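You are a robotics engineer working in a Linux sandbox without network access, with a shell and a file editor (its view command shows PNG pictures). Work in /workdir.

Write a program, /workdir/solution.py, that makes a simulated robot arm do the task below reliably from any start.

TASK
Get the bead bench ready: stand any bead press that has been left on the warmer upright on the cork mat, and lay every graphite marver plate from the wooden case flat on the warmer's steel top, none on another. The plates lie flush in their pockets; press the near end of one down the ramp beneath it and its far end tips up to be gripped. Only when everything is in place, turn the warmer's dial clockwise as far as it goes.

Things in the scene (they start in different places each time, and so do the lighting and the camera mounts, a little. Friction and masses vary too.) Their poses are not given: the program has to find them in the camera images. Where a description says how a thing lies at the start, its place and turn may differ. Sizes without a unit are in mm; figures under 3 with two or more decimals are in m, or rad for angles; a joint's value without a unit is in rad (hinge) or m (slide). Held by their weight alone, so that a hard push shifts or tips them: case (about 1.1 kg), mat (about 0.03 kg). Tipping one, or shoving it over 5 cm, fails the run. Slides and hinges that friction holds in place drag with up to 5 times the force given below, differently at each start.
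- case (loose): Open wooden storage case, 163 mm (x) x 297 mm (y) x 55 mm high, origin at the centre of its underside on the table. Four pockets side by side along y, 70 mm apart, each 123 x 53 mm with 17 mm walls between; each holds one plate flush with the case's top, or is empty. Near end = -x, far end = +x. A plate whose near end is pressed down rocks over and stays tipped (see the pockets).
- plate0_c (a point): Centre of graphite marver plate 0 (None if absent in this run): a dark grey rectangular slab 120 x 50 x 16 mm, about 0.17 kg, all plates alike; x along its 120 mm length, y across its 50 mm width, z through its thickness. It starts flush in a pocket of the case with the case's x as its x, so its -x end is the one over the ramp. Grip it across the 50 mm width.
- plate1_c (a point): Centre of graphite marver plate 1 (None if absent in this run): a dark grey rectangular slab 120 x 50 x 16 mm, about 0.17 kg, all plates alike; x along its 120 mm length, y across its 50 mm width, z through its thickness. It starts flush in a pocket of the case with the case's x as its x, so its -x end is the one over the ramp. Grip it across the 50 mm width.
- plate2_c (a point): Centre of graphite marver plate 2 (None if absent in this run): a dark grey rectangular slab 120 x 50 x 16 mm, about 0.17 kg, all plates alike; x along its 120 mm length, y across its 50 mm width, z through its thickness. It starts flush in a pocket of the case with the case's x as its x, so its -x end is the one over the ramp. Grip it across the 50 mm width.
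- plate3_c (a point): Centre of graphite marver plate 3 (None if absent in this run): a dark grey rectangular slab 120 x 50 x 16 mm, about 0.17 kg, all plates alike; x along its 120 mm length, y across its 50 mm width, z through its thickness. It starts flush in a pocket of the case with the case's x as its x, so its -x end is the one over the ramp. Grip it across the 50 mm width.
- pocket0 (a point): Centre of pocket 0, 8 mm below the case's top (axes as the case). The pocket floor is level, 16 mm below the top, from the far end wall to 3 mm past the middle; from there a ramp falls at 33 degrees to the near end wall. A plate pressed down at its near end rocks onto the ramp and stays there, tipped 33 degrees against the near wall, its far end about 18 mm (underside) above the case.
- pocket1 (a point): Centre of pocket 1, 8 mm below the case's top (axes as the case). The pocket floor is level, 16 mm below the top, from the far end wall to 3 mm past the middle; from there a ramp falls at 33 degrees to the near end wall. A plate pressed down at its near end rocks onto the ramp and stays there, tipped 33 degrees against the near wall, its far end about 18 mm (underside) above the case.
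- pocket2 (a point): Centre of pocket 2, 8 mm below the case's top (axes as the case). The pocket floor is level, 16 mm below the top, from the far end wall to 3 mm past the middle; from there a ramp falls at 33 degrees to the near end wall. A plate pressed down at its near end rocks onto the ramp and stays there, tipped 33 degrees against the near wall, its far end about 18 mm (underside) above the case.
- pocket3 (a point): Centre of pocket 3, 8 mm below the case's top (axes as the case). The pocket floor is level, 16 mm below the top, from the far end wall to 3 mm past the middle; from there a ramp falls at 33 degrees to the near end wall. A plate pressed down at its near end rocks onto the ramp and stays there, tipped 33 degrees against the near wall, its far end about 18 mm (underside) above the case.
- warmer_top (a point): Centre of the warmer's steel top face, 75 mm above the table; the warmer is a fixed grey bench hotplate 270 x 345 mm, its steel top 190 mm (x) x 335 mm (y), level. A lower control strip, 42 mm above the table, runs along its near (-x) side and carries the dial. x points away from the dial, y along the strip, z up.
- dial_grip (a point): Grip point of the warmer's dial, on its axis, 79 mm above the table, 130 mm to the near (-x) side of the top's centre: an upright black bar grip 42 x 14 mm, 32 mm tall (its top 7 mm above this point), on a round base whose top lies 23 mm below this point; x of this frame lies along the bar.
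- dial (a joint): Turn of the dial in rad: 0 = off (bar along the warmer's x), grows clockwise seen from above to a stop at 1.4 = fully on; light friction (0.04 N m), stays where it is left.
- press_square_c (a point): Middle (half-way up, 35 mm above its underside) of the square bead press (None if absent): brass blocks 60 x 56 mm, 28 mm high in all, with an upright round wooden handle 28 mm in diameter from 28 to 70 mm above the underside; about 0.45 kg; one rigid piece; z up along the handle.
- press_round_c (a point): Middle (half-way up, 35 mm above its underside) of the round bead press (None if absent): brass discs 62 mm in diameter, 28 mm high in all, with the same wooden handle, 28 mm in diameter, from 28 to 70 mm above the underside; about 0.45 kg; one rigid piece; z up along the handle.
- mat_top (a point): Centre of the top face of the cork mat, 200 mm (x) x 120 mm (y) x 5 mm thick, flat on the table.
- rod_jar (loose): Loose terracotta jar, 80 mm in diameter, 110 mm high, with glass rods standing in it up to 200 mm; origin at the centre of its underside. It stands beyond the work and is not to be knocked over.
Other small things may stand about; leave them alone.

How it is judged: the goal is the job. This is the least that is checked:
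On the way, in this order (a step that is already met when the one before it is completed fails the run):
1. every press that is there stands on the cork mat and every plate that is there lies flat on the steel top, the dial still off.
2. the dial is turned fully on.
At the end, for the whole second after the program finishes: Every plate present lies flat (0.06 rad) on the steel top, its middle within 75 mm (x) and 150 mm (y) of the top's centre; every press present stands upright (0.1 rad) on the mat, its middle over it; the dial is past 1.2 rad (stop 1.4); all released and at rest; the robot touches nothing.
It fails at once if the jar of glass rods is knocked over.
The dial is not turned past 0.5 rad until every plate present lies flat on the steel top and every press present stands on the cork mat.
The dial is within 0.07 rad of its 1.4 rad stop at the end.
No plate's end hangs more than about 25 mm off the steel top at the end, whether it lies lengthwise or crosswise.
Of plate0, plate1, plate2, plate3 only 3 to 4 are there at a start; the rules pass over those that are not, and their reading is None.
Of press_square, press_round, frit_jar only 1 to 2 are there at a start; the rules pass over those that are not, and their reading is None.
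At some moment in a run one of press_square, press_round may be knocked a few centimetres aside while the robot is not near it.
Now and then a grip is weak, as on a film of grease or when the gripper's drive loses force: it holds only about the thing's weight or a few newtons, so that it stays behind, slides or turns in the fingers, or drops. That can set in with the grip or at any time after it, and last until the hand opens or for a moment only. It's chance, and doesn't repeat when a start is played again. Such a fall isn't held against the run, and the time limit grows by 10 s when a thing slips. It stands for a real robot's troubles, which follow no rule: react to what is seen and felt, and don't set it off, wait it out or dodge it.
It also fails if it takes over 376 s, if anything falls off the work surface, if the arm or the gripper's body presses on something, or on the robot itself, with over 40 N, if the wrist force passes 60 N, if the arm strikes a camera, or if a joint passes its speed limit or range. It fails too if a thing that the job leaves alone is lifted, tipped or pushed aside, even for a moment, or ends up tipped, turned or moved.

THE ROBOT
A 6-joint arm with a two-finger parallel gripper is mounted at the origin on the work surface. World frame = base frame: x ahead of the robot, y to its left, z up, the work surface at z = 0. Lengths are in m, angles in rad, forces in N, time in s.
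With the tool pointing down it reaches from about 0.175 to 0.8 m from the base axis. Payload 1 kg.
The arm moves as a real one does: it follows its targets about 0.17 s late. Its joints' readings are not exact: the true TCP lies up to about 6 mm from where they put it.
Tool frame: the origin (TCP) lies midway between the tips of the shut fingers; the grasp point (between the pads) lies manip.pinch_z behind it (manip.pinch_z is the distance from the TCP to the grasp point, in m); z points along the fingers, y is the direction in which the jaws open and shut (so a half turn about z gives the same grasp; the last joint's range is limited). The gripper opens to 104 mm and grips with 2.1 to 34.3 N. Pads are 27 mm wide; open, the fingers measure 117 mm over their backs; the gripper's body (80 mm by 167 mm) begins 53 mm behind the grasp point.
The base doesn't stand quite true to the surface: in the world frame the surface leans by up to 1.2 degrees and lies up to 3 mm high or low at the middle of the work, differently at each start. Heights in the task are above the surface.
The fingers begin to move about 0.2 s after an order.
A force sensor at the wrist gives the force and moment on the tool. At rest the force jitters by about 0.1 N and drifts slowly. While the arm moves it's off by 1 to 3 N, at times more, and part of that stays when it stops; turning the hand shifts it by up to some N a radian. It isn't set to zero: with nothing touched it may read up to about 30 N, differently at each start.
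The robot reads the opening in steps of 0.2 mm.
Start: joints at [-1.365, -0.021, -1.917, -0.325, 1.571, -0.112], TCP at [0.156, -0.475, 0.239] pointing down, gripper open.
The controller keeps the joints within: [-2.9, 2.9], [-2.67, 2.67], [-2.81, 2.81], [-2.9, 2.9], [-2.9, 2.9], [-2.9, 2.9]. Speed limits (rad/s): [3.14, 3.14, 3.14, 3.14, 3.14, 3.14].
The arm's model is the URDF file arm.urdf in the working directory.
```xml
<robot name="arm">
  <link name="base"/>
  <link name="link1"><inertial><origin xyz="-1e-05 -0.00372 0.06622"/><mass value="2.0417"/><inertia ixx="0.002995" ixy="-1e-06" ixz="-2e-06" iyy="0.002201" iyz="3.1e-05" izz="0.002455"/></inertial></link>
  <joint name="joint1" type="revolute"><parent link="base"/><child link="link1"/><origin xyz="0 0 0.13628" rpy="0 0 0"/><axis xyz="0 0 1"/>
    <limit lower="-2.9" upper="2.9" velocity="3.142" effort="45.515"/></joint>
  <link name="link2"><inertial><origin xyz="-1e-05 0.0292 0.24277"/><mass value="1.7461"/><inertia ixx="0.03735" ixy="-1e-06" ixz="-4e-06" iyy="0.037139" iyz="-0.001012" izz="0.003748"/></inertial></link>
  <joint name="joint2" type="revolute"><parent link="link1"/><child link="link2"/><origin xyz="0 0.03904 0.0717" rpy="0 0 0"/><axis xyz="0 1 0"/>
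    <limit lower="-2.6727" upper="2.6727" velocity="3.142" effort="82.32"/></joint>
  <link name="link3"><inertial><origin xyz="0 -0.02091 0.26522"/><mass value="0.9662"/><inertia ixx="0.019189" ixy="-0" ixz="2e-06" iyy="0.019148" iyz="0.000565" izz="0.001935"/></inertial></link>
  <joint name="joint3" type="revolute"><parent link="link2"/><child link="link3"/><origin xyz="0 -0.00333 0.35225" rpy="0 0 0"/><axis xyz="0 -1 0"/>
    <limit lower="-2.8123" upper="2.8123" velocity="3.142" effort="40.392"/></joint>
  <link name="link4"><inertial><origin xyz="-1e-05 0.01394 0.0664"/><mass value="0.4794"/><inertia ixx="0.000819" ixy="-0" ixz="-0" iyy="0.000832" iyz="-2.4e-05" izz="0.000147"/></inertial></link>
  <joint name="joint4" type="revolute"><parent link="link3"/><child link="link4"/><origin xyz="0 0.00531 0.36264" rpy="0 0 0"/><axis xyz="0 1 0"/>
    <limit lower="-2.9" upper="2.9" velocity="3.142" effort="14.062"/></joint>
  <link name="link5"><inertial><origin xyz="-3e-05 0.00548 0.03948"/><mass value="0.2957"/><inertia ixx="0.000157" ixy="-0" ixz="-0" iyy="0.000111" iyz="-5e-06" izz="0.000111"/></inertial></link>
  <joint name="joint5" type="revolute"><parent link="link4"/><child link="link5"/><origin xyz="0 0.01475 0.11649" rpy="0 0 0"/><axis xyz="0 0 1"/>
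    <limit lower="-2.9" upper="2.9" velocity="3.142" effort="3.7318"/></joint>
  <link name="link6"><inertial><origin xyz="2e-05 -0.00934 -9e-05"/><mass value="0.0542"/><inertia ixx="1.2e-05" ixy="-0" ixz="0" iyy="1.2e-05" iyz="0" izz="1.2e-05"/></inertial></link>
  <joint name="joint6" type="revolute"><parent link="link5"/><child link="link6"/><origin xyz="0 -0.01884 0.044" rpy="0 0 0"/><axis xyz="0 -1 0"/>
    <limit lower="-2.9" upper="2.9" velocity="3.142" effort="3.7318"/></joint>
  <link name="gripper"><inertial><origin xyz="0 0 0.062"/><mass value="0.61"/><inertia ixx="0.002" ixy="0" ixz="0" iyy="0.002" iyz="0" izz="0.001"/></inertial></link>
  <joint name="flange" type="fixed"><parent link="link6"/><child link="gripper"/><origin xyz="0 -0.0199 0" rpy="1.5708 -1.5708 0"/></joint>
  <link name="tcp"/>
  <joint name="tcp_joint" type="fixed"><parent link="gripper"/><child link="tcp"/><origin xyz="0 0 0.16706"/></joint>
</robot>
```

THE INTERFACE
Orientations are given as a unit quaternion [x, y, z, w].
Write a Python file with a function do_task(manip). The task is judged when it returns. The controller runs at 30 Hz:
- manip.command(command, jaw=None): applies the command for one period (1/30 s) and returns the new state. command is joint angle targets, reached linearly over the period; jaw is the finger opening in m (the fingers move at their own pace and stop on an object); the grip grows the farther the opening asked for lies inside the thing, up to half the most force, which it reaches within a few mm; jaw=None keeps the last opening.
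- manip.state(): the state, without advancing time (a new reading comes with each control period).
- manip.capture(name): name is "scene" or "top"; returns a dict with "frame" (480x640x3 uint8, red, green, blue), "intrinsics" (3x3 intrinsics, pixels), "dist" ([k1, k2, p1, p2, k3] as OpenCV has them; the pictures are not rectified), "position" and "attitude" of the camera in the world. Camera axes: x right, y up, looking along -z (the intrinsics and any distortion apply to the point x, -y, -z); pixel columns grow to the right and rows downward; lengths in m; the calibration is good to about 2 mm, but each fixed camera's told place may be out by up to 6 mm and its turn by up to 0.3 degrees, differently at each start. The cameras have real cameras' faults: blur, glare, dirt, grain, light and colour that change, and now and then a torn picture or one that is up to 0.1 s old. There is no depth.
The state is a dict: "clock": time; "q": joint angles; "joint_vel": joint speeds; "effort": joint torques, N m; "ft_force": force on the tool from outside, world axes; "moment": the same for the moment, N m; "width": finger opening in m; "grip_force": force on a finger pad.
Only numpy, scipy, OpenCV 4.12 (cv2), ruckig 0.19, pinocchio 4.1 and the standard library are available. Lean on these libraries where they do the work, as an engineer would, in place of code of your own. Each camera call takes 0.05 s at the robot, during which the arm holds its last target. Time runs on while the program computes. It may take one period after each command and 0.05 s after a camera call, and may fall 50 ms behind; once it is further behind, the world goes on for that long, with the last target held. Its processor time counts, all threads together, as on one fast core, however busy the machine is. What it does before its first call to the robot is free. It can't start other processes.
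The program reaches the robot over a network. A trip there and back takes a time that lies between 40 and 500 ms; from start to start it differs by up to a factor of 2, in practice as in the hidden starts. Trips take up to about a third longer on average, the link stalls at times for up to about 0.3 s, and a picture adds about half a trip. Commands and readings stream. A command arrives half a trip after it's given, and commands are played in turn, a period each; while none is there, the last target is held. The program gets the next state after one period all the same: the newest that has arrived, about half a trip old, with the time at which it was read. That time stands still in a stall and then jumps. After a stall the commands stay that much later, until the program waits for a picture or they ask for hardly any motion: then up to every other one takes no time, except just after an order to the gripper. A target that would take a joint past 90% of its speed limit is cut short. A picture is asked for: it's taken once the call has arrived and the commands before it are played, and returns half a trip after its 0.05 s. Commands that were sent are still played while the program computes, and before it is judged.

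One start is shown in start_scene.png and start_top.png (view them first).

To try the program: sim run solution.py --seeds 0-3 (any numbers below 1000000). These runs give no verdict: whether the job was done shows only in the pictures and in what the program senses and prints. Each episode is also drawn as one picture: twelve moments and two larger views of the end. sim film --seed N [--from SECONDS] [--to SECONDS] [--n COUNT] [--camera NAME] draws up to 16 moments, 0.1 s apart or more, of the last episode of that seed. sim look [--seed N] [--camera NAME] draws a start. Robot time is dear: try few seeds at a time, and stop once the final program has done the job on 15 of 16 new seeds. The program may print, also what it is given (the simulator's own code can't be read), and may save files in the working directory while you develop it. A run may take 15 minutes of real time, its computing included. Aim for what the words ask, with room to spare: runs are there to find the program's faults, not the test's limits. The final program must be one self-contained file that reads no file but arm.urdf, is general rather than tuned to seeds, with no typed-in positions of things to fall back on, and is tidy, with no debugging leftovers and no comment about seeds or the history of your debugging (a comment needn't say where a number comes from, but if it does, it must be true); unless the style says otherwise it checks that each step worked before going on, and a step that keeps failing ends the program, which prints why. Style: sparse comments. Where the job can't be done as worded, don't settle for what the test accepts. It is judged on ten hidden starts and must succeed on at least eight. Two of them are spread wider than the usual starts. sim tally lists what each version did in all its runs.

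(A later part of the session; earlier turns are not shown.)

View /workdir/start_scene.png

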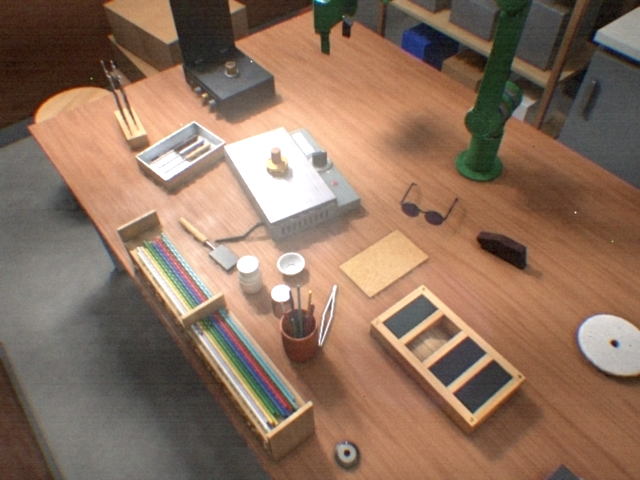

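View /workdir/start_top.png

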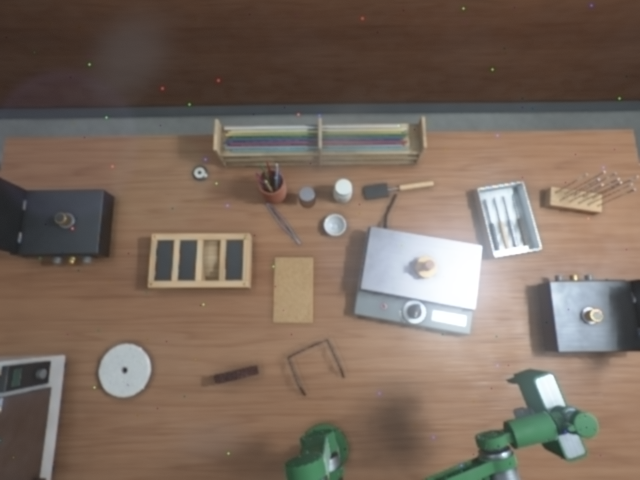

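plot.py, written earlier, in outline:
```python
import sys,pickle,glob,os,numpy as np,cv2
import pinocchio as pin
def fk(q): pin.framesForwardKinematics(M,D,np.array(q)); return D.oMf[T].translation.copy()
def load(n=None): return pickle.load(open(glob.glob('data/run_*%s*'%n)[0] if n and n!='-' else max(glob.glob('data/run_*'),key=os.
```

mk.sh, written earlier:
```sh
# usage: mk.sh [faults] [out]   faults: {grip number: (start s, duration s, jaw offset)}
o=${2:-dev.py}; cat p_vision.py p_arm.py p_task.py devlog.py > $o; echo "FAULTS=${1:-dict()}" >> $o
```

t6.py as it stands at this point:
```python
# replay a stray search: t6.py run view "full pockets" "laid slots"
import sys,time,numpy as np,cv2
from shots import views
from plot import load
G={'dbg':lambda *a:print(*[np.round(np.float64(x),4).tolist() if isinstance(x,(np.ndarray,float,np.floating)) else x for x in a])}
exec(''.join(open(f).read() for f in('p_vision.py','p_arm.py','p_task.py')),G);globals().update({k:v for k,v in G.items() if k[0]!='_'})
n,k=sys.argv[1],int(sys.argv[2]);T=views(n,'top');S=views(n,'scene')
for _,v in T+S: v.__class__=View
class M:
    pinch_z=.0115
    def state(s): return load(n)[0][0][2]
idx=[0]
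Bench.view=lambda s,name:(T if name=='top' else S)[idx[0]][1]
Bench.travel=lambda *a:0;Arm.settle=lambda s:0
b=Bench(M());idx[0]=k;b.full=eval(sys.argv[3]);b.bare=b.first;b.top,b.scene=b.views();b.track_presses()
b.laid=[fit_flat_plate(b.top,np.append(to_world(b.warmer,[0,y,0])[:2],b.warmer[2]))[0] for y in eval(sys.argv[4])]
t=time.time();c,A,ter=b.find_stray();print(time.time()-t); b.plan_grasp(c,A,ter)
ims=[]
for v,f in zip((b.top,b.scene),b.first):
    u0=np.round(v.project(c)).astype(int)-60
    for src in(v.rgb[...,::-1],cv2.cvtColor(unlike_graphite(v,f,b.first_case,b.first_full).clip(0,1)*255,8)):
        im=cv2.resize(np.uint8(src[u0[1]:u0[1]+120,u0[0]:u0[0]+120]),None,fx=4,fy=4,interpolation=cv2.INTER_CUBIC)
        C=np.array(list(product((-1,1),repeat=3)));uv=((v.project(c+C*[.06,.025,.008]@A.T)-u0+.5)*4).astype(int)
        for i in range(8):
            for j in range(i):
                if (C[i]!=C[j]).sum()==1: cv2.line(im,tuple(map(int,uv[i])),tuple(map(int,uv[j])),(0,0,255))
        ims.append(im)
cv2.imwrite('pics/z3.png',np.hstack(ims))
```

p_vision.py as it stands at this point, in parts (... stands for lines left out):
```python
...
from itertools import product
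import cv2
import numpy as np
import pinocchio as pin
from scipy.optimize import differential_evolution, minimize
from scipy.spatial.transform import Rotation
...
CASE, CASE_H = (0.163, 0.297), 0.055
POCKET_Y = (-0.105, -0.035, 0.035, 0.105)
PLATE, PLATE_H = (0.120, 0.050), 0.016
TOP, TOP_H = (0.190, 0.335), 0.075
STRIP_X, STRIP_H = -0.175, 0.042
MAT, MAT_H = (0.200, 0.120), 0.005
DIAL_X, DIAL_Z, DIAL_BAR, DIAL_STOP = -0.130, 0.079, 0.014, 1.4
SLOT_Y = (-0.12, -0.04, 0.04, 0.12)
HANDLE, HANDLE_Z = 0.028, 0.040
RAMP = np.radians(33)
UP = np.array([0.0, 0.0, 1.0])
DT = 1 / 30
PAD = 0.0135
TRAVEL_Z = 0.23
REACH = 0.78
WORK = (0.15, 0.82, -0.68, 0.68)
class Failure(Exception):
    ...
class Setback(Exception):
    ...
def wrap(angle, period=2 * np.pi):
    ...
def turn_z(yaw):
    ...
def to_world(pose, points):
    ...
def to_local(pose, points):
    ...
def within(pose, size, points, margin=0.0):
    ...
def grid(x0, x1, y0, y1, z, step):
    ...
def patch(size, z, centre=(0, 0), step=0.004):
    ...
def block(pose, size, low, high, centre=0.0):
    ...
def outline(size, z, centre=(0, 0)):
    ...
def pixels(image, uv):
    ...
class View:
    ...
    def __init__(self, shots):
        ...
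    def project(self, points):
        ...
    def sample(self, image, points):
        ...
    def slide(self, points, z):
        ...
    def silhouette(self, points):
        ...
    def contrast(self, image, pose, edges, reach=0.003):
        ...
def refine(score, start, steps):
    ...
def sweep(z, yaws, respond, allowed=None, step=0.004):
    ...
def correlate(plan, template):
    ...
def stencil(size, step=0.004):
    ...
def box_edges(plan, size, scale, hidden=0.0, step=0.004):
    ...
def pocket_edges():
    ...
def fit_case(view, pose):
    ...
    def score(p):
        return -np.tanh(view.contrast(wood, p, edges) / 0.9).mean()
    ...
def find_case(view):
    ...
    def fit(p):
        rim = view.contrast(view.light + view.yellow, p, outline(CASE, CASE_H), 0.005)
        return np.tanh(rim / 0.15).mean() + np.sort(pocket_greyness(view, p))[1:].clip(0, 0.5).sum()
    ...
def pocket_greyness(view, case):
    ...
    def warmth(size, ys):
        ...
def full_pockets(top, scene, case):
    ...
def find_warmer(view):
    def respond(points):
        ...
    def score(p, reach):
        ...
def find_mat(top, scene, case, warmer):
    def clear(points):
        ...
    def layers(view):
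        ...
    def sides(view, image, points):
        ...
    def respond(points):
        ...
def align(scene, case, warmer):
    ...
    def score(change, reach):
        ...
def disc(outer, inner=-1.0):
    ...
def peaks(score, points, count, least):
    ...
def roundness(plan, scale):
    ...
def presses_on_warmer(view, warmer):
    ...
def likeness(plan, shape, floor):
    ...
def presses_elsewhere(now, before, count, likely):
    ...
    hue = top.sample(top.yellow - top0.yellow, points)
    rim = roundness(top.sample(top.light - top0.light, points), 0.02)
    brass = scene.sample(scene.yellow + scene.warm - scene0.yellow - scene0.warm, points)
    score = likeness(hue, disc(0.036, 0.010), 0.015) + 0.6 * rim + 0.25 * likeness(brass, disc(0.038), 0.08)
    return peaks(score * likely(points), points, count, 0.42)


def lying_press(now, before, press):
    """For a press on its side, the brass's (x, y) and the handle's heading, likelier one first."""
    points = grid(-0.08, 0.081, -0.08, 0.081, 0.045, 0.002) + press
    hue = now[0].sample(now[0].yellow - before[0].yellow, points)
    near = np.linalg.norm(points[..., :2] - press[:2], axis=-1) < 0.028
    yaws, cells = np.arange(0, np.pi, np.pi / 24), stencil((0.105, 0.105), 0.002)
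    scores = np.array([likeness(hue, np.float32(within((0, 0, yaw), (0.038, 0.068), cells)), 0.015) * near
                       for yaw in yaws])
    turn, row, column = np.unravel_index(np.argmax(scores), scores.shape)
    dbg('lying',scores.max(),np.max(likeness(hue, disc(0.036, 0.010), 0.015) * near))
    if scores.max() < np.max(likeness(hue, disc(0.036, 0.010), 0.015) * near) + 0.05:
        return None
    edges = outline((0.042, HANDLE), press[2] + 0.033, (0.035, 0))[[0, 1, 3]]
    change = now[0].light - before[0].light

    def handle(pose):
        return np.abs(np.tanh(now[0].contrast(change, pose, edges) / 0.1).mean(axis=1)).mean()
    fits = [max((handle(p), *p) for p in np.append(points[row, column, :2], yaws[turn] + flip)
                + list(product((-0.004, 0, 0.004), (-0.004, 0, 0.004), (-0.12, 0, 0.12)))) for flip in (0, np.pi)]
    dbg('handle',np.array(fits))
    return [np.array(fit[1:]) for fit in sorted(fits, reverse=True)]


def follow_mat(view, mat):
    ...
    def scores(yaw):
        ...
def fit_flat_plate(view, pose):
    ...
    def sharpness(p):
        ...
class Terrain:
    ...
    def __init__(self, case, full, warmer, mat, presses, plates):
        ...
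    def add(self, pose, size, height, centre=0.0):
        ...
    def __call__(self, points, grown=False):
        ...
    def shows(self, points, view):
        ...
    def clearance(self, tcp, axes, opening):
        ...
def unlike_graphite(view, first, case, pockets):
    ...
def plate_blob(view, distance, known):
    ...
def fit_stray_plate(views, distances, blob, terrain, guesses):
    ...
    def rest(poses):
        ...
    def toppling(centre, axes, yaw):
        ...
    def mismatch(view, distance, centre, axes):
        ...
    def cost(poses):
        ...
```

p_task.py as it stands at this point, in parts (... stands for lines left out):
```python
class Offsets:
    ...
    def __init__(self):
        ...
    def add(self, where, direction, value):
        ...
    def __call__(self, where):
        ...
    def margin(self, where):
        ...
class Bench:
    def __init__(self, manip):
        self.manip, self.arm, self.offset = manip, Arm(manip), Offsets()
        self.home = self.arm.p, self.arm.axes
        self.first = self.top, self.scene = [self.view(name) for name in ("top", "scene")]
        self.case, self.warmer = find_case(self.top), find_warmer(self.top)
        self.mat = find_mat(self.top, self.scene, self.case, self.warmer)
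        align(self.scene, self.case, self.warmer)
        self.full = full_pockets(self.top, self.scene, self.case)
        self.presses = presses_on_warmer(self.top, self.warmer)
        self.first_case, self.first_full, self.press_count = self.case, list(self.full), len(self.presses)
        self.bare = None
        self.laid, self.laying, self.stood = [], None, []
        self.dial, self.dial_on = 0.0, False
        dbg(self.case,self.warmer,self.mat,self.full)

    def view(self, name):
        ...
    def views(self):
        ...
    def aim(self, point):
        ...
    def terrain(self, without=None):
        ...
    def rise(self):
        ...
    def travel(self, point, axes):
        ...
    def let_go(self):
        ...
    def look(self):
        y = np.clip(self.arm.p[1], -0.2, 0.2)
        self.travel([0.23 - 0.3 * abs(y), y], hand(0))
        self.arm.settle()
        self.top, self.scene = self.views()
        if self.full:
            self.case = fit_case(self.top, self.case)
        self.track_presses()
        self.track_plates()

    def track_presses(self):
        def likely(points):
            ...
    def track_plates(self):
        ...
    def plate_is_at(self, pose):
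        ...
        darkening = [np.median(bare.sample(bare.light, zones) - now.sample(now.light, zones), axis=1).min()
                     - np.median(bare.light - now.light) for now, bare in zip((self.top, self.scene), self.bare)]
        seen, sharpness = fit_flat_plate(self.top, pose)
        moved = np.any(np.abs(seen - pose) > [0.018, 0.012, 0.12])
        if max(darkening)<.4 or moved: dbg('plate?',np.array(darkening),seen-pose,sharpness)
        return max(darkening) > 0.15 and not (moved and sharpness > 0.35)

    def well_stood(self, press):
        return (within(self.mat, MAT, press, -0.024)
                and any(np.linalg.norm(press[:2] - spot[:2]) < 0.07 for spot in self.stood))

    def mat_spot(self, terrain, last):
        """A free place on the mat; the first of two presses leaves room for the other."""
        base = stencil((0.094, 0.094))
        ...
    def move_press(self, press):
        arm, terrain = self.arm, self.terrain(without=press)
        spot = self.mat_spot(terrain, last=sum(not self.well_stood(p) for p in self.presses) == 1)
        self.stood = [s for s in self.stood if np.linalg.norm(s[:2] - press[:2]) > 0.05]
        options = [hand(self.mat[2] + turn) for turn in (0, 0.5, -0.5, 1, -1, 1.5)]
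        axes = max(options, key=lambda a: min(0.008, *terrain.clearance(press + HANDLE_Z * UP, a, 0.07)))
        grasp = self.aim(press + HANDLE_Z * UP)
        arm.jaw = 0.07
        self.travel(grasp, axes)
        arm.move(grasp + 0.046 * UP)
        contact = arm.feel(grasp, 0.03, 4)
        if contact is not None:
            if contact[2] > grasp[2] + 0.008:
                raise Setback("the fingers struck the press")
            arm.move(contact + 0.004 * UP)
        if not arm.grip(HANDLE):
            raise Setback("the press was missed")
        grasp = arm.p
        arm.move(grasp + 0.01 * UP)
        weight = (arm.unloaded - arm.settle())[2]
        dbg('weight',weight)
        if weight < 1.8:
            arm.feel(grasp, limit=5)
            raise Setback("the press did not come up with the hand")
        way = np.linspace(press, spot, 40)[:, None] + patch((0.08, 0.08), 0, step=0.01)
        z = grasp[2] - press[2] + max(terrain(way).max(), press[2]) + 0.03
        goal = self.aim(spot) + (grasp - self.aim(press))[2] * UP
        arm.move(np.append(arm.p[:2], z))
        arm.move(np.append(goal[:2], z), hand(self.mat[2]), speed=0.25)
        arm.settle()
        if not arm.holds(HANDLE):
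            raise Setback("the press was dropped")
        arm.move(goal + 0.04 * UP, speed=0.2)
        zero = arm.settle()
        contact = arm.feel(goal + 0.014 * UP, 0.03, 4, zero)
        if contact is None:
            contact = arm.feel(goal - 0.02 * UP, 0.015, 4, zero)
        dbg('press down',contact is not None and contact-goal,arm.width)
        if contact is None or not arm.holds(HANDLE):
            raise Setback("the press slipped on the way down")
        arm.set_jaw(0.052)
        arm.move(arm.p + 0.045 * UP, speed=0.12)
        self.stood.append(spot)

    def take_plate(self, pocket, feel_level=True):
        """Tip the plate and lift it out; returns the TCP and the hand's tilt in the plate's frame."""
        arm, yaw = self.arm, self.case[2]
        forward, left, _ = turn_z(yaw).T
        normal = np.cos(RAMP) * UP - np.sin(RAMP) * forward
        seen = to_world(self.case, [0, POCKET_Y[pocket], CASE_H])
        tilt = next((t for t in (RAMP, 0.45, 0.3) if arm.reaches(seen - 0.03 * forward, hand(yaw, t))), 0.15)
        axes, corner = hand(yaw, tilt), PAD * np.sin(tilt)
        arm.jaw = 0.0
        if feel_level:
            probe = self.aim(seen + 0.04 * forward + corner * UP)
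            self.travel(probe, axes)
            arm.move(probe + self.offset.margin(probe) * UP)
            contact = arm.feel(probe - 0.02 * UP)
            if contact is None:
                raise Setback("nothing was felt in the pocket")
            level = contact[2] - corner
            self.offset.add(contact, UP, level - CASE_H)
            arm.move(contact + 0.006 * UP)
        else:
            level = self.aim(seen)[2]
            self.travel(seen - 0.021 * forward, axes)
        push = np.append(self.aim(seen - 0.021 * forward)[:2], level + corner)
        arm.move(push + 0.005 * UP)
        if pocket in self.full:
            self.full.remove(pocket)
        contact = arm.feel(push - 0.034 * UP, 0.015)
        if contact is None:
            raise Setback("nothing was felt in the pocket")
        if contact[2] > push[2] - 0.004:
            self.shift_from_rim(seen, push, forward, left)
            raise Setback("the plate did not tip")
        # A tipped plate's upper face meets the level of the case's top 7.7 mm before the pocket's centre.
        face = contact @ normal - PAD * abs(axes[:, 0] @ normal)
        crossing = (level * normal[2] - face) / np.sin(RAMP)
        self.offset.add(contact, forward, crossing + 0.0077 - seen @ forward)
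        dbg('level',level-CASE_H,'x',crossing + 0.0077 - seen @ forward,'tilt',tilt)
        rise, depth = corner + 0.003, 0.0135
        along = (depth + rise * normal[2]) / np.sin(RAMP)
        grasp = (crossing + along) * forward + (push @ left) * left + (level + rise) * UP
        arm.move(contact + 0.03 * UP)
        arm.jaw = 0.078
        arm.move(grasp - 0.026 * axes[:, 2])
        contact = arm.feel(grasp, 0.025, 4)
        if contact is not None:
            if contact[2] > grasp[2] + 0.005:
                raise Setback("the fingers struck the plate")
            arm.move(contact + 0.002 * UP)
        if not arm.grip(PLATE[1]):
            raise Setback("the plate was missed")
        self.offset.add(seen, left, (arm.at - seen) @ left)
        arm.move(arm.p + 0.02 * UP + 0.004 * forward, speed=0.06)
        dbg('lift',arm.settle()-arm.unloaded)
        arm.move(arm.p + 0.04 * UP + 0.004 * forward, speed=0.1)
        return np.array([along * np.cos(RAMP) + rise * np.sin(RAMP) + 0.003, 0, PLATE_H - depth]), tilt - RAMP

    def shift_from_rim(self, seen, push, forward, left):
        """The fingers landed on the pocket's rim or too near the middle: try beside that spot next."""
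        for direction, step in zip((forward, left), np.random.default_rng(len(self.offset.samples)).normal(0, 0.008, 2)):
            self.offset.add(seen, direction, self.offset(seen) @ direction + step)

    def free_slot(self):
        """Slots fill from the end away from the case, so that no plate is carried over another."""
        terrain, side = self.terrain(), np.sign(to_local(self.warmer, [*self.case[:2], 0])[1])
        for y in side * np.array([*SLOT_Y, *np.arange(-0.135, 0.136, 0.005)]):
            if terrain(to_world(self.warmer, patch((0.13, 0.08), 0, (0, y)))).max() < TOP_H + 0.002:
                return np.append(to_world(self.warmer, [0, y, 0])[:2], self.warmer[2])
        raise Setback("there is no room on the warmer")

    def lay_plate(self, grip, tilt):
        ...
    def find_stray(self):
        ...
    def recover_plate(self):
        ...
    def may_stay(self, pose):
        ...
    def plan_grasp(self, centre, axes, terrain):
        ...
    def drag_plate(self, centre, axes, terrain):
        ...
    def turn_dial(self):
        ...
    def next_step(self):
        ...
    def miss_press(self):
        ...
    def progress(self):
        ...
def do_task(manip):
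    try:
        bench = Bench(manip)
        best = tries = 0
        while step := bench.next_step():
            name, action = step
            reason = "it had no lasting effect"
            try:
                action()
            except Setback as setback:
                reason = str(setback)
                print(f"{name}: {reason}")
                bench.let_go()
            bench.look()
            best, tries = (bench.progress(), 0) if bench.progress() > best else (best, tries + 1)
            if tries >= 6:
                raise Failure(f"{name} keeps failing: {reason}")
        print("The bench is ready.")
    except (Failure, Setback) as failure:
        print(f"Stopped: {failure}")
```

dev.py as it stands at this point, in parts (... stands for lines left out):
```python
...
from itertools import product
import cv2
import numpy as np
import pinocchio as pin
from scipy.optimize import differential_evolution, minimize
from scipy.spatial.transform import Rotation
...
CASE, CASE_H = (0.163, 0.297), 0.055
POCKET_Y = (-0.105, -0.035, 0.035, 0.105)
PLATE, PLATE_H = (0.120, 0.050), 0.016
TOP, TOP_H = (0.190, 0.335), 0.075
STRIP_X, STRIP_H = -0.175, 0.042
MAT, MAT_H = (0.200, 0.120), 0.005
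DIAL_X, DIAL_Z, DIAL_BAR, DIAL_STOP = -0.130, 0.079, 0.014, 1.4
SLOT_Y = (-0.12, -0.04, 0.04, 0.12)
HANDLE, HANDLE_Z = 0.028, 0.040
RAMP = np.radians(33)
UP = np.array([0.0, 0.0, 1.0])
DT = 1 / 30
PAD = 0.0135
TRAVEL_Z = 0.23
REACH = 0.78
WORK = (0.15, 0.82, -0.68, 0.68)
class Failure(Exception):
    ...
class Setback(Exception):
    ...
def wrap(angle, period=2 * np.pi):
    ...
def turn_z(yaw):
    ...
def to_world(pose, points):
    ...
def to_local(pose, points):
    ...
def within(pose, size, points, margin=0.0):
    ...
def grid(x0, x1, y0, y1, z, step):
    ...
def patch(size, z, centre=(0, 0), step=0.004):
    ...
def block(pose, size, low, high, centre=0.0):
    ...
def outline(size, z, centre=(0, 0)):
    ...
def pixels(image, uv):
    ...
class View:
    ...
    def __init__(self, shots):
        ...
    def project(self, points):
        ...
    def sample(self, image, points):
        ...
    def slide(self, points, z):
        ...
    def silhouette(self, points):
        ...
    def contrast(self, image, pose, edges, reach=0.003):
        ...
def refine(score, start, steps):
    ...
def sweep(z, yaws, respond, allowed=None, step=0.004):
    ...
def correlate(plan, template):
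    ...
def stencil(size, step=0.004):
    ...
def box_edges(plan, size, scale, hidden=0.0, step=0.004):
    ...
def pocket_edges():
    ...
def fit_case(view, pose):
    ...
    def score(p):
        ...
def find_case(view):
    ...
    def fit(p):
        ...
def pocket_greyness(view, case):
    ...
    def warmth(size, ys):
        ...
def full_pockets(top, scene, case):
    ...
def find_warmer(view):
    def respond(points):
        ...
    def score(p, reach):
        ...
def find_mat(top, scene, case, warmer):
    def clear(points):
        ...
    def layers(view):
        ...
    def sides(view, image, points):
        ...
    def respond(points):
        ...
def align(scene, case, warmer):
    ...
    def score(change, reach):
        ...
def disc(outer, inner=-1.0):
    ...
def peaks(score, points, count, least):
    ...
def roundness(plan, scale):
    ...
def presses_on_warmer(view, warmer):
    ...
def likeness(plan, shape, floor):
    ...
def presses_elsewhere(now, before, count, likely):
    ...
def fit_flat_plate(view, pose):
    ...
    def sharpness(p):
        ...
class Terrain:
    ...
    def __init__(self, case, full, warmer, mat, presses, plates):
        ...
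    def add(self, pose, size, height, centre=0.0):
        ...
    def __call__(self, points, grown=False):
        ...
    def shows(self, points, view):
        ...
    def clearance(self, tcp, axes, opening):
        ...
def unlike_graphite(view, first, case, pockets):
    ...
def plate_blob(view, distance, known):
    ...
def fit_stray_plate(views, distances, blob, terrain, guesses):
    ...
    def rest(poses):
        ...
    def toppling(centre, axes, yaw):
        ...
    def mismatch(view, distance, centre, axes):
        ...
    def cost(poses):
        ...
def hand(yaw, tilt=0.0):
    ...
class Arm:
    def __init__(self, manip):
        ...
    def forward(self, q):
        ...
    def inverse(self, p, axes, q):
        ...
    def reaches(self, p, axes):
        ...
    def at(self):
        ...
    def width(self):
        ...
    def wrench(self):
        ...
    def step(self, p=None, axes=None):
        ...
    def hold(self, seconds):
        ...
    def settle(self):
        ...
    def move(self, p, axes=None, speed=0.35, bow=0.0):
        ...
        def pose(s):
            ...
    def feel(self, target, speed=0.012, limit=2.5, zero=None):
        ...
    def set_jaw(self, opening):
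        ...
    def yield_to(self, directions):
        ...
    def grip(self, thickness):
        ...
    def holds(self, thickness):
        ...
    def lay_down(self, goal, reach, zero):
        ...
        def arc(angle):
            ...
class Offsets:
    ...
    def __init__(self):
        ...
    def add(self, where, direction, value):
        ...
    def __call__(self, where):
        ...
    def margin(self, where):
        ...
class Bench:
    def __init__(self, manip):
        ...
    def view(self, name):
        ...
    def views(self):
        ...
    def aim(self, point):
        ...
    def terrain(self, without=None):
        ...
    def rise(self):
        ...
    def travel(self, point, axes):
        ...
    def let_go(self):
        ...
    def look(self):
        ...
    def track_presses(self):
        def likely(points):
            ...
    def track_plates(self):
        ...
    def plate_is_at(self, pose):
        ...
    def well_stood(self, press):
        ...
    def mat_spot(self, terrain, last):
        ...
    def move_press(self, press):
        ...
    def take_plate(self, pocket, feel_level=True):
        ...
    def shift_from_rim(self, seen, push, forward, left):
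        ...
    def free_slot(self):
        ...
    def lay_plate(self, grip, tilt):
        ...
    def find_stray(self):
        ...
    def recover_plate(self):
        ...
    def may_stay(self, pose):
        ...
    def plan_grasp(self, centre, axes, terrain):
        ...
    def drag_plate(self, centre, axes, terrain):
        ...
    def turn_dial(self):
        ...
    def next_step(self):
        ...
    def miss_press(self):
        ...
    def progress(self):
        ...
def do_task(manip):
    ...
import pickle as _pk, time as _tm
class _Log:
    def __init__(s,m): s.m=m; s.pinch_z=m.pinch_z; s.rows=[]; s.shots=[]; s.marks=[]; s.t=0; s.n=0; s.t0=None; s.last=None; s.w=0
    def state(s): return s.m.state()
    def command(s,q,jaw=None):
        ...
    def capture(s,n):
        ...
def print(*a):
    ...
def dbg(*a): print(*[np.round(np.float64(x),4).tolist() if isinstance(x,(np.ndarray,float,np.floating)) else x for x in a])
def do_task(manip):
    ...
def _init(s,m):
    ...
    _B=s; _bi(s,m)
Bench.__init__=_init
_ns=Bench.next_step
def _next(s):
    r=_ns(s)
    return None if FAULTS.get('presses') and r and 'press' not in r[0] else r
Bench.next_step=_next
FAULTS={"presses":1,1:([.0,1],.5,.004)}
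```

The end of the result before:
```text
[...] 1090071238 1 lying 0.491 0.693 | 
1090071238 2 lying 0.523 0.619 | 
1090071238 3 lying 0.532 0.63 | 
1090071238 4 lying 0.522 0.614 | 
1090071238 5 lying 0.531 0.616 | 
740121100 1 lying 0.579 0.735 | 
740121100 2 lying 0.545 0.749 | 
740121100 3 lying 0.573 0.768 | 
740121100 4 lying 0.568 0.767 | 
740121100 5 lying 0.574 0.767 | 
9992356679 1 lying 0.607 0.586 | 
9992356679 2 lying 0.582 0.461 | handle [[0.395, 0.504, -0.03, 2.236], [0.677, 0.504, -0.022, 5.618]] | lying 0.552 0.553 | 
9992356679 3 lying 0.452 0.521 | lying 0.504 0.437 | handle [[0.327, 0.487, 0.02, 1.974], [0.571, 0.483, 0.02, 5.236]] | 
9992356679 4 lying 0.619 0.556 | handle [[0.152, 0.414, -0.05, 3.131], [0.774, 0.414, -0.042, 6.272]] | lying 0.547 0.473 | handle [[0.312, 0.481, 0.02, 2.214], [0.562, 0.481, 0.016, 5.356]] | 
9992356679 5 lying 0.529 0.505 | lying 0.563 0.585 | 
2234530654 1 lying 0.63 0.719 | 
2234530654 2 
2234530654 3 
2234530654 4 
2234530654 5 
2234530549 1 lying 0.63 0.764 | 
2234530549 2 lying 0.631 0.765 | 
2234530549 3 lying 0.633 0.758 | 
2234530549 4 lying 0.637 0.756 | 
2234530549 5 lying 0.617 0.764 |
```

```bash
cd /workdir; python - <<'E'
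s=open('p_vision.py').read()
s=s.replace("* near) + 0.05:","* near) + 0.14:")
open('p_vision.py','w').write(s)
s=open('p_task.py').read()
s=s.replace("        self.laid, self.laying, self.stood = [], None, []\n","        self.laid, self.laying, self.stood = [], None, []\n        self.fumbled, self.handle_misses = False, 0\n")
s=s.replace("        self.track_presses()\n","        self.mat = follow_mat(self.top, self.mat)\n        self.track_presses()\n")
s=s.replace('''        self.stood = [s for s in self.stood if np.linalg.norm(s[:2] - press[:2]) > 0.05]
''','''        self.stood = [p for p in self.presses if p is not press and self.well_stood(p)]
        lying = self.fumbled and lying_press([self.top, self.scene], self.first, press)
        if lying:
            return self.right_press(lying[self.handle_misses % 2], press[2], spot, terrain)
''')
s=s.replace('''        if not arm.grip(HANDLE):
            raise Setback("the press was missed")
        grasp = arm.p
''','''        if not arm.grip(HANDLE) or arm.width > HANDLE + 0.002:
            raise Setback("the press was missed")
        grasp, fumbled, self.fumbled = arm.p, self.fumbled, True
''')
s=s.replace('''        self.stood.append(spot)
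''','''        self.stood.append(spot)
        self.fumbled = fumbled

    def right_press(self, pose, floor, spot, terrain):
        """Lift a fallen press by the handle, tilt it past its balance and let it drop onto its base."""
        arm, radial = self.arm, np.arctan2(pose[1], pose[0])
        yaw = radial + np.clip(wrap(pose[2] - radial), -2.7, 2.7)
        grasp = to_world(pose, [0.038, 0, floor + 0.019])
        tilt = -0.3 if min(terrain.clearance(grasp, hand(yaw, -0.3), 0.07)) > 0.008 else 0.0
        grasp, arm.jaw = self.aim(grasp), 0.07
        self.travel(grasp, hand(radial))
        arm.move(arm.p, hand(yaw, tilt))
        arm.move(grasp + 0.055 * UP)
        contact = arm.feel(grasp, 0.03, 4)
        if contact is not None and contact[2] > grasp[2] + 0.008 or not arm.grip(HANDLE):
            self.handle_misses += 1
            raise Setback("the fallen press's handle was missed")
        goal = self.aim(spot + 0.045 * turn_z(self.mat[2])[:, 0] + 0.05 * UP)
        arm.move(np.append(arm.p[:2], 0.15), speed=0.15)
        arm.move(arm.p, hand(radial))
        arm.move(np.append(goal[:2], 0.15), hand(self.mat[2], 0.7), speed=0.2)
        arm.move(goal + 0.035 * UP, speed=0.15)
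        contact = arm.feel(goal - 0.02 * UP, 0.015, 2)
        dbg('righted',tilt,contact is not None and contact-goal,arm.width)
        if contact is None or not arm.holds(HANDLE):
            raise Setback("the fallen press slipped")
        arm.set_jaw(0.075)
        arm.hold(0.5)
''')
s=s.replace("< 0.07 for spot in self.stood","< 0.06 for spot in self.stood")
s=s.replace('''        return (within(self.mat, MAT, press, -0.024)
                and any(np.linalg.norm(press[:2] - spot[:2]) < 0.06 for spot in self.stood))''','''        """Well on the mat and, once a press has been fumbled, set there by the hand since."""
        return within(self.mat, MAT, press, -0.024) and (
            not self.fumbled or any(np.linalg.norm(press[:2] - spot[:2]) < 0.03 for spot in self.stood))''')
s=s.replace("if tries >= 6:","if tries >= 7:")
open('p_task.py','w').write(s)
E
sh mk.sh '{"presses":1,1:([.0,1],.5,.004)}'; sim run dev.py --seeds 6-8 | grep -v -e ' de ' -e align -e pockets -e ' peak '
```

```text
seed 6: ran (91.02 s, 3.23 s of it while the program computed)
  peaks (forces smoothed over 0.04 s; joint_speed as a share of its limit): {'wrist_N': 15.14, 'joint_speed': 0.73}
  printed:
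    data/run_3111127330.pkl
       0.0 [0.5892, -0.2357, 0.2458] [0.5379, 0.2815, -0.0675] [0.4422, 0.0263, -0.05] [0, 1, 2, 3]
      13.6 grip 0.0276 17.1492 [-0.3282, 0.097, 0.0112, 0.0459, 0.0619, 0.0065]
      14.5 weight 4.5719
      15.7 FAULT 1 ([0.0, 1], 0.5, 0.004)
      16.9 moving a press: the press was dropped
      19.9 presses [0.1321, 0.3222, 0.075] [0.0437, 0.049, 0.005]
      19.9 lying 0.797 0.5532
      19.9 handle [[0.1915, 0.4943, 0.0731, 1.6908], [0.5653, 0.4903, 0.0811, 4.8324]]
      31.7 grip 0.0276 17.1477 [-0.4273, -0.0298, 0.5749, -0.0076, 0.0704, 0.0194]
      39.8 righted -0.3 [0.0005, -0.0, 0.0002] 0.0276
      44.6 presses [0.1412, 0.3768, 0.075] [0.045, -0.0013, 0.005]
      44.6 lying 0.6553 0.6966
      54.5 grip 0.0276 17.1488 [0.3353, 0.0806, -0.6251, 0.017, -0.024, 0.008]
      55.5 weight 4.7522
      60.1 press down [0.0006, 0.0, 0.0001] 0.0276
      64.1 presses [0.1415, 0.3767, 0.075] [0.0421, 0.0001, 0.005]
      64.1 lying 0.6784 0.7444
      75.0 grip 0.0276 17.1497 [-0.9156, 0.1709, 0.7367, 0.0434, 0.1043, -0.0137]
      76.0 weight 5.2399
      83.3 press down [0.0007, -0.0, -0.0004] 0.0276
      87.1 presses [-0.028, 0.0013, 0.005] [0.0406, -0.0001, 0.005]
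      87.1 The bench is ready.
seed 7: ran (43.1 s, 2.49 s of it while the program computed)
  peaks (forces smoothed over 0.04 s; joint_speed as a share of its limit): {'wrist_N': 6.03, 'joint_speed': 0.43}
  printed:
    data/run_3110970174.pkl
       0.0 [0.4117, -0.3904, -0.1916] [0.5121, 0.2652, -0.1152] [0.522, -0.104, 0.0] [0, 1, 2, 3]
      12.8 grip 0.0276 17.1277 [-0.1453, -0.3618, 0.5621, 0.0948, 0.0656, 0.0088]
      13.8 weight 4.8294
      15.2 FAULT 1 ([0.0, 1], 0.5, 0.004)
      16.9 moving a press: the press was dropped
      19.9 presses [-0.0558, 0.1638, 0.0]
      19.9 lying 0.6129 0.8365
      29.1 grip 0.0276 17.1478 [0.2577, -0.0815, -0.0995, -0.043, -0.1207, -0.0008]
      30.0 weight 5.0999
      36.1 press down [0.0011, -0.0004, -0.0018] 0.0276
      40.0 presses [-0.0166, -0.0013, 0.005]
      40.0 The bench is ready.
seed 8: ran (60.08 s, 2.83 s of it while the program computed)
  peaks (forces smoothed over 0.04 s; joint_speed as a share of its limit): {'wrist_N': 12.94, 'joint_speed': 0.5}
  printed:
    data/run_3110976276.pkl
       0.0 [0.4588, -0.266, 0.216] [0.5164, 0.2778, 0.0031] [0.5319, 0.0115, 0.05] [0, 2, 3]
      12.2 grip 0.0276 17.1406 [-0.0615, -0.1054, 0.6096, 0.0487, 0.0435, 0.0063]
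      13.1 weight 4.3952
      13.9 FAULT 1 ([0.0, 1], 0.5, 0.004)
      15.0 moving a press: the press was dropped
      17.8 presses [0.0216, 0.0655, 0.0]
      17.8 lying 0.7227 0.6862
      27.1 grip 0.0276 17.0995 [0.9048, 0.2954, -0.8394, 0.0302, -0.1765, -0.0076]
      28.0 weight 4.2742
      34.3 press down [0.001, -0.0, -0.0002] 0.0276
      38.2 presses [0.0104, 0.0371, 0.005]
      38.2 lying 0.6642 0.67
      47.5 grip 0.0276 17.1332 [0.556, 0.0051, -0.1455, -0.0073, -0.0153, -0.0108]
      48.3 weight 4.2315
      53.0 press down [0.0011, 0.0, 0.0001] 0.0276
      57.0 presses [-0.0141, -0.0008, 0.005]
      57.0 The bench is ready.
seed 6 drawn, picture: /workdir/pics/film_40_6.png
seed 7 drawn, picture: /workdir/pics/film_40_7.png
seed 8 drawn, picture: /workdir/pics/film_40_8.png
3 run
```

```bash
cd /workdir; python - <<'E'
s=open('p_task.py').read()
s=s.replace("        self.fumbled, self.handle_misses = False, 0\n","        self.handle_misses = 0\n")
s=s.replace("grasp, fumbled, self.fumbled = arm.p, self.fumbled, True","grasp = arm.p").replace("        self.fumbled = fumbled\n","")
s=s.replace('''        self.stood = [p for p in self.presses if p is not press and self.well_stood(p)]
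        lying = self.fumbled and lying_press([self.top, self.scene], self.first, press)
''','''        lying = self.press_fell() and press[2] < TOP_H and lying_press(self.top, self.first[0], press)
        self.stood = [p for p in self.presses if p is not press and self.well_stood(p)]
''')
s=s.replace('''    def well_stood(self, press):
        """Well on the mat and, once a press has been fumbled, set there by the hand since."""''','''    def press_fell(self):
        return sum(p[2] < TOP_H for p in self.presses) > len(self.stood)

    def well_stood(self, press):
        """Well on the mat, and put there by the hand rather than by a fall."""''').replace("not self.fumbled or","not self.press_fell() or")
a=s.index("    def shift_from_rim"); b=s.index("    def free_slot"); s=s[:a]+s[b:]
s=s.replace("            self.shift_from_rim(seen, push, forward, left)\n","")
open('p_task.py','w').write(s)
s=open('p_vision.py').read()
s=s.replace("def lying_press(now, before, press)","def lying_press(view, before, press)").replace("now[0].sample(now[0].yellow - before[0].yellow","view.sample(view.yellow - before.yellow").replace("now[0].light - before[0].light","view.light - before.light").replace("now[0].contrast","view.contrast")
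open('p_vision.py','w').write(s)
from plot import *
r=load('3111127330')[0];v=np.array([x[2]['joint_vel'] for x in r]);i=np.abs(v).max(1).argmax()
for k in range(i-4,i+3): print(r[k][2]['clock'],v[k].round(2),((r[k][0]-r[k-1][0])*30).round(2),r[k][2]['width'])
E
sh mk.sh '{2:(125,.6,.004),4:(175,.6,.004),6:([.3],.6,.004),8:(225,.6,.004)}'; sim run dev.py --seeds 11-12 | grep -v -e ' de ' -e align -e pockets -e ' peak ' -e presses -e lift
```

```text
43.2 [-0.07 -1.1  -0.14  1.55  0.   -0.11] [-0.08 -0.74  0.08  1.36 -0.03 -0.12] 0.075001
43.2417 [-0.07 -1.08 -0.11  1.57  0.   -0.12] [-0.08 -0.69  0.09  1.31 -0.04 -0.12] 0.075001
43.275 [-0.07 -1.07 -0.09  1.59  0.   -0.12] [-0.07 -0.64  0.1   1.24 -0.04 -0.11] 0.075001
43.3167 [-0.07 -1.04 -0.06  1.59 -0.   -0.13] [-0.07 -0.6   0.1   1.18 -0.04 -0.11] 0.075001
43.3417 [-0.07 -1.03 -0.04  1.59  0.   -0.12] [-0.07 -0.55  0.1   1.11 -0.04 -0.11] 0.075001
43.375 [-0.07 -1.   -0.02  1.58 -0.02 -0.13] [-0.07 -0.5   0.1   1.04 -0.04 -0.1 ] 0.075001
43.4167 [-0.07 -0.96  0.    1.55 -0.02 -0.13] [-0.07 -0.46  0.1   0.96 -0.04 -0.1 ] 0.075001
seed 11: ran (114.74 s, 3.81 s of it while the program computed)
  peaks (forces smoothed over 0.04 s; joint_speed as a share of its limit): {'wrist_N': 17.14, 'joint_speed': 0.38}
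  printed:
    data/run_3335001332.pkl
       0.0 [0.4081, 0.2523, 0.0367] [0.508, -0.2772, 0.1444] [0.4165, -0.0023, 0.05] [0, 1, 2, 3]
      11.2 grip 0.0276 17.1427 [-0.0894, -0.1531, 0.0216, -0.0793, 0.0521, -0.005]
      12.1 weight 3.8064
      19.2 press down [0.0011, -0.0, -0.0044] 0.0276
      32.9 grip 0.02 0.0 [0.1907, -0.0304, 0.2008, -0.0017, 0.0033, -0.0051]
      32.9 moving a press: the press was missed
      36.6 lying 0.508 0.628
      46.0 grip 0.0276 17.1435 [0.0469, -0.7672, -0.4187, -0.1723, -0.0187, -0.004]
      46.9 weight 4.3567
      52.0 press down [0.0014, -0.0, 0.0003] 0.0276
      65.7 grip 0.02 0.0 [-0.0024, 0.3027, 0.0757, -0.0021, 0.0054, 0.001]
      65.7 moving a press: the press was missed
      69.5 lying 0.6236 0.6823
      79.6 grip 0.02 0.0 [0.0582, -0.0844, 0.244, -0.0038, 0.0039, 0.0022]
      79.6 moving a press: the press was missed
      83.4 lying 0.5817 0.6145
      93.5 grip 0.02 0.0 [-0.0117, -0.0344, 0.2126, -0.0012, 0.0016, 0.0013]
      93.5 moving a press: the press was missed
      97.2 lying 0.6016 0.6491
     107.5 grip 0.02 0.0 [0.3489, 0.0336, 0.0321, 0.0024, 0.0015, 0.0024]
     107.5 moving a press: the press was missed
     111.1 Stopped: moving a press keeps failing: the press was missed
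seed 12: ran (243.6 s, 9.78 s of it while the program computed)
  peaks (forces smoothed over 0.04 s; joint_speed as a share of its limit): {'wrist_N': 11.0, 'joint_speed': 0.47}
  printed:
    data/run_3335005383.pkl
       0.0 [0.4144, -0.3427, -0.2919] [0.5288, 0.2909, 0.0064] [0.482, 0.012, 0.0] [0, 2, 3]
      11.2 level 0.0046 x 0.0065 tilt 0.576
      15.4 recentre 2.0054 0.0042
      17.3 grip 0.0505 16.8872 [0.2787, -0.2942, -0.2239, -0.0778, -0.0488, -0.0404]
      28.8 down [0.0013, 0.0007, -0.0035] 0.0505
      33.1 seen [0.0026, -0.0004] [0.0038, -0.0035, 0.0205] 0.645
      43.0 level 0.0052 x 0.0063 tilt 0.576
      48.0 grip 0.0505 16.8383 [0.1456, -1.6627, 0.4062, -0.3402, -0.0125, -0.1996]
      49.6 FAULT 2 (125, 0.6, 0.004)
      51.2 moving a plate: the plate was dropped
      57.1 stray [0.4259, -0.3098, 0.047] [0.9585, -0.2848, 0.0084] [0.2849, 0.9586, 0.0002] case [0.0, 0.0341, 0.047] warmer [-0.1068, -0.6001, 0.047]
      63.9 level 0.005 x 0.006 tilt 0.576
      69.0 grip 0.0505 16.86 [0.6835, -0.5627, -0.0351, -0.1002, -0.0384, -0.068]
      79.6 down [0.0015, 0.0007, 0.0012] 0.0505
      83.6 seen [0.0015, -0.0015] [0.0028, 0.0007, 0.0202] 0.6283
      94.9 level 0.0065 x 0.0068 tilt 0.576
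      99.9 grip 0.0505 16.893 [0.4942, -0.5204, -0.228, -0.1172, -0.0658, -0.0242]
     102.1 FAULT 4 (175, 0.6, 0.004)
     106.2 moving a plate: the plate was dropped
     114.9 stray [0.5294, 0.4236, 0.099] [0.9927, -0.1202, 0.0001] [0.1202, 0.9927, 0.0009] case [-0.1212, 0.7651, 0.099] warmer [0.0014, 0.1327, 0.099]
     114.9 plan 210 (0.078, array([-0.   ,  0.   ,  0.003]), np.float64(0.0)) 0.0001 0.0009
     124.9 stray contact False
     127.1 grip 0.0412 3.9232 [-0.2973, -0.8758, 5.5122, -0.1207, -0.022, 0.0315]
     127.1 recovering a plate: the fallen plate was missed
     130.9 plate? [0.6593, 0.4308] [0.0015, 0.0152, -0.0218] 0.4939
     136.7 stray [0.536, 0.4277, 0.083] [1.0, -0.0076, -0.0001] [0.0076, 1.0, -0.0003] case [-0.1162, 0.771, 0.083] warmer [0.0081, 0.1367, 0.083]
     136.7 plan 189 (0.078, array([0.   , 0.   , 0.003]), np.float64(0.0)) -0.0001 -0.0003
     147.0 stray contact [0.0002, 0.0001, -0.0023]
     149.6 grip 0.0499 17.1437 [2.1541, 0.7255, -6.4686, 0.3812, -0.3493, 0.0773]
     157.5 down [0.0009, 0.0008, -0.0022] 0.0499
     161.7 seen [0.0036, -0.0002] [-0.0004, 0.0002, -0.0085] 0.6071
     167.6 stray [0.53, 0.3451, 0.099] [1.0, -0.0001, -0.0] [0.0001, 1.0, -0.001] case [-0.0972, 0.6903, 0.099] warmer [0.0016, 0.0542, 0.099]
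     167.6 plan 189 (0.078, array([0.   , 0.   , 0.003]), np.float64(0.0)) -0.0 -0.001
     177.8 stray contact [0.0006, 0.0007, -0.0025]
     180.5 grip 0.041 1.2369 [-1.0827, -0.423, -1.7576, -0.3242, 0.2533, 0.0138]
     180.5 recovering a plate: the fallen plate was missed
     183.9 plate? [0.6881, 0.3683] [0.0003, 0.0152, -0.0312] 0.4737
     183.9 plate? [0.6608, 0.5982] [0.0, -0.0162, -0.0042] 0.468
     189.8 stray [0.5341, 0.3517, 0.083] [0.9997, -0.0249, 0.0001] [0.0249, 0.9997, 0.0] case [-0.0954, 0.6978, 0.083] warmer [0.0057, 0.0607, 0.083]
     189.8 plan 168 (0.078, array([-0.   ,  0.   ,  0.003]), np.float64(0.0)) 0.0001 0.0
     199.2 stray contact [0.0008, 0.0013, 0.0134]
     199.2 recovering a plate: the fingers struck something above the fallen plate
     208.6 stray [0.5297, 0.3968, 0.083] [0.9996, -0.0294, 0.0] [0.0294, 0.9996, 0.0001] case [-0.113, 0.7396, 0.083] warmer [0.0016, 0.1059, 0.083]
     208.6 plan 168 (0.078, array([-0.   ,  0.   ,  0.003]), np.float64(0.0)) 0.0 0.0001
     218.0 stray contact [0.0009, 0.0004, 0.015]
     218.0 recovering a plate: the fingers struck something above the fallen plate
     227.6 stray [0.529, 0.3978, 0.083] [0.9997, -0.0241, -0.0001] [0.0241, 0.9997, 0.0001] case [-0.114, 0.7404, 0.083] warmer [0.0009, 0.1069, 0.083]
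     227.6 plan 168 (0.078, array([0.   , 0.   , 0.003]), np.float64(0.0)) -0.0001 0.0001
     237.0 stray contact [0.0009, 0.0005, 0.015]
     237.0 recovering a plate: the fingers struck something above the fallen plate
     240.5 Stopped: recovering a plate keeps failing: the fingers struck something above the fallen plate
seed 11 drawn, picture: /workdir/pics/film_42_11.png
seed 12 drawn, picture: /workdir/pics/film_42_12.png
2 run
```

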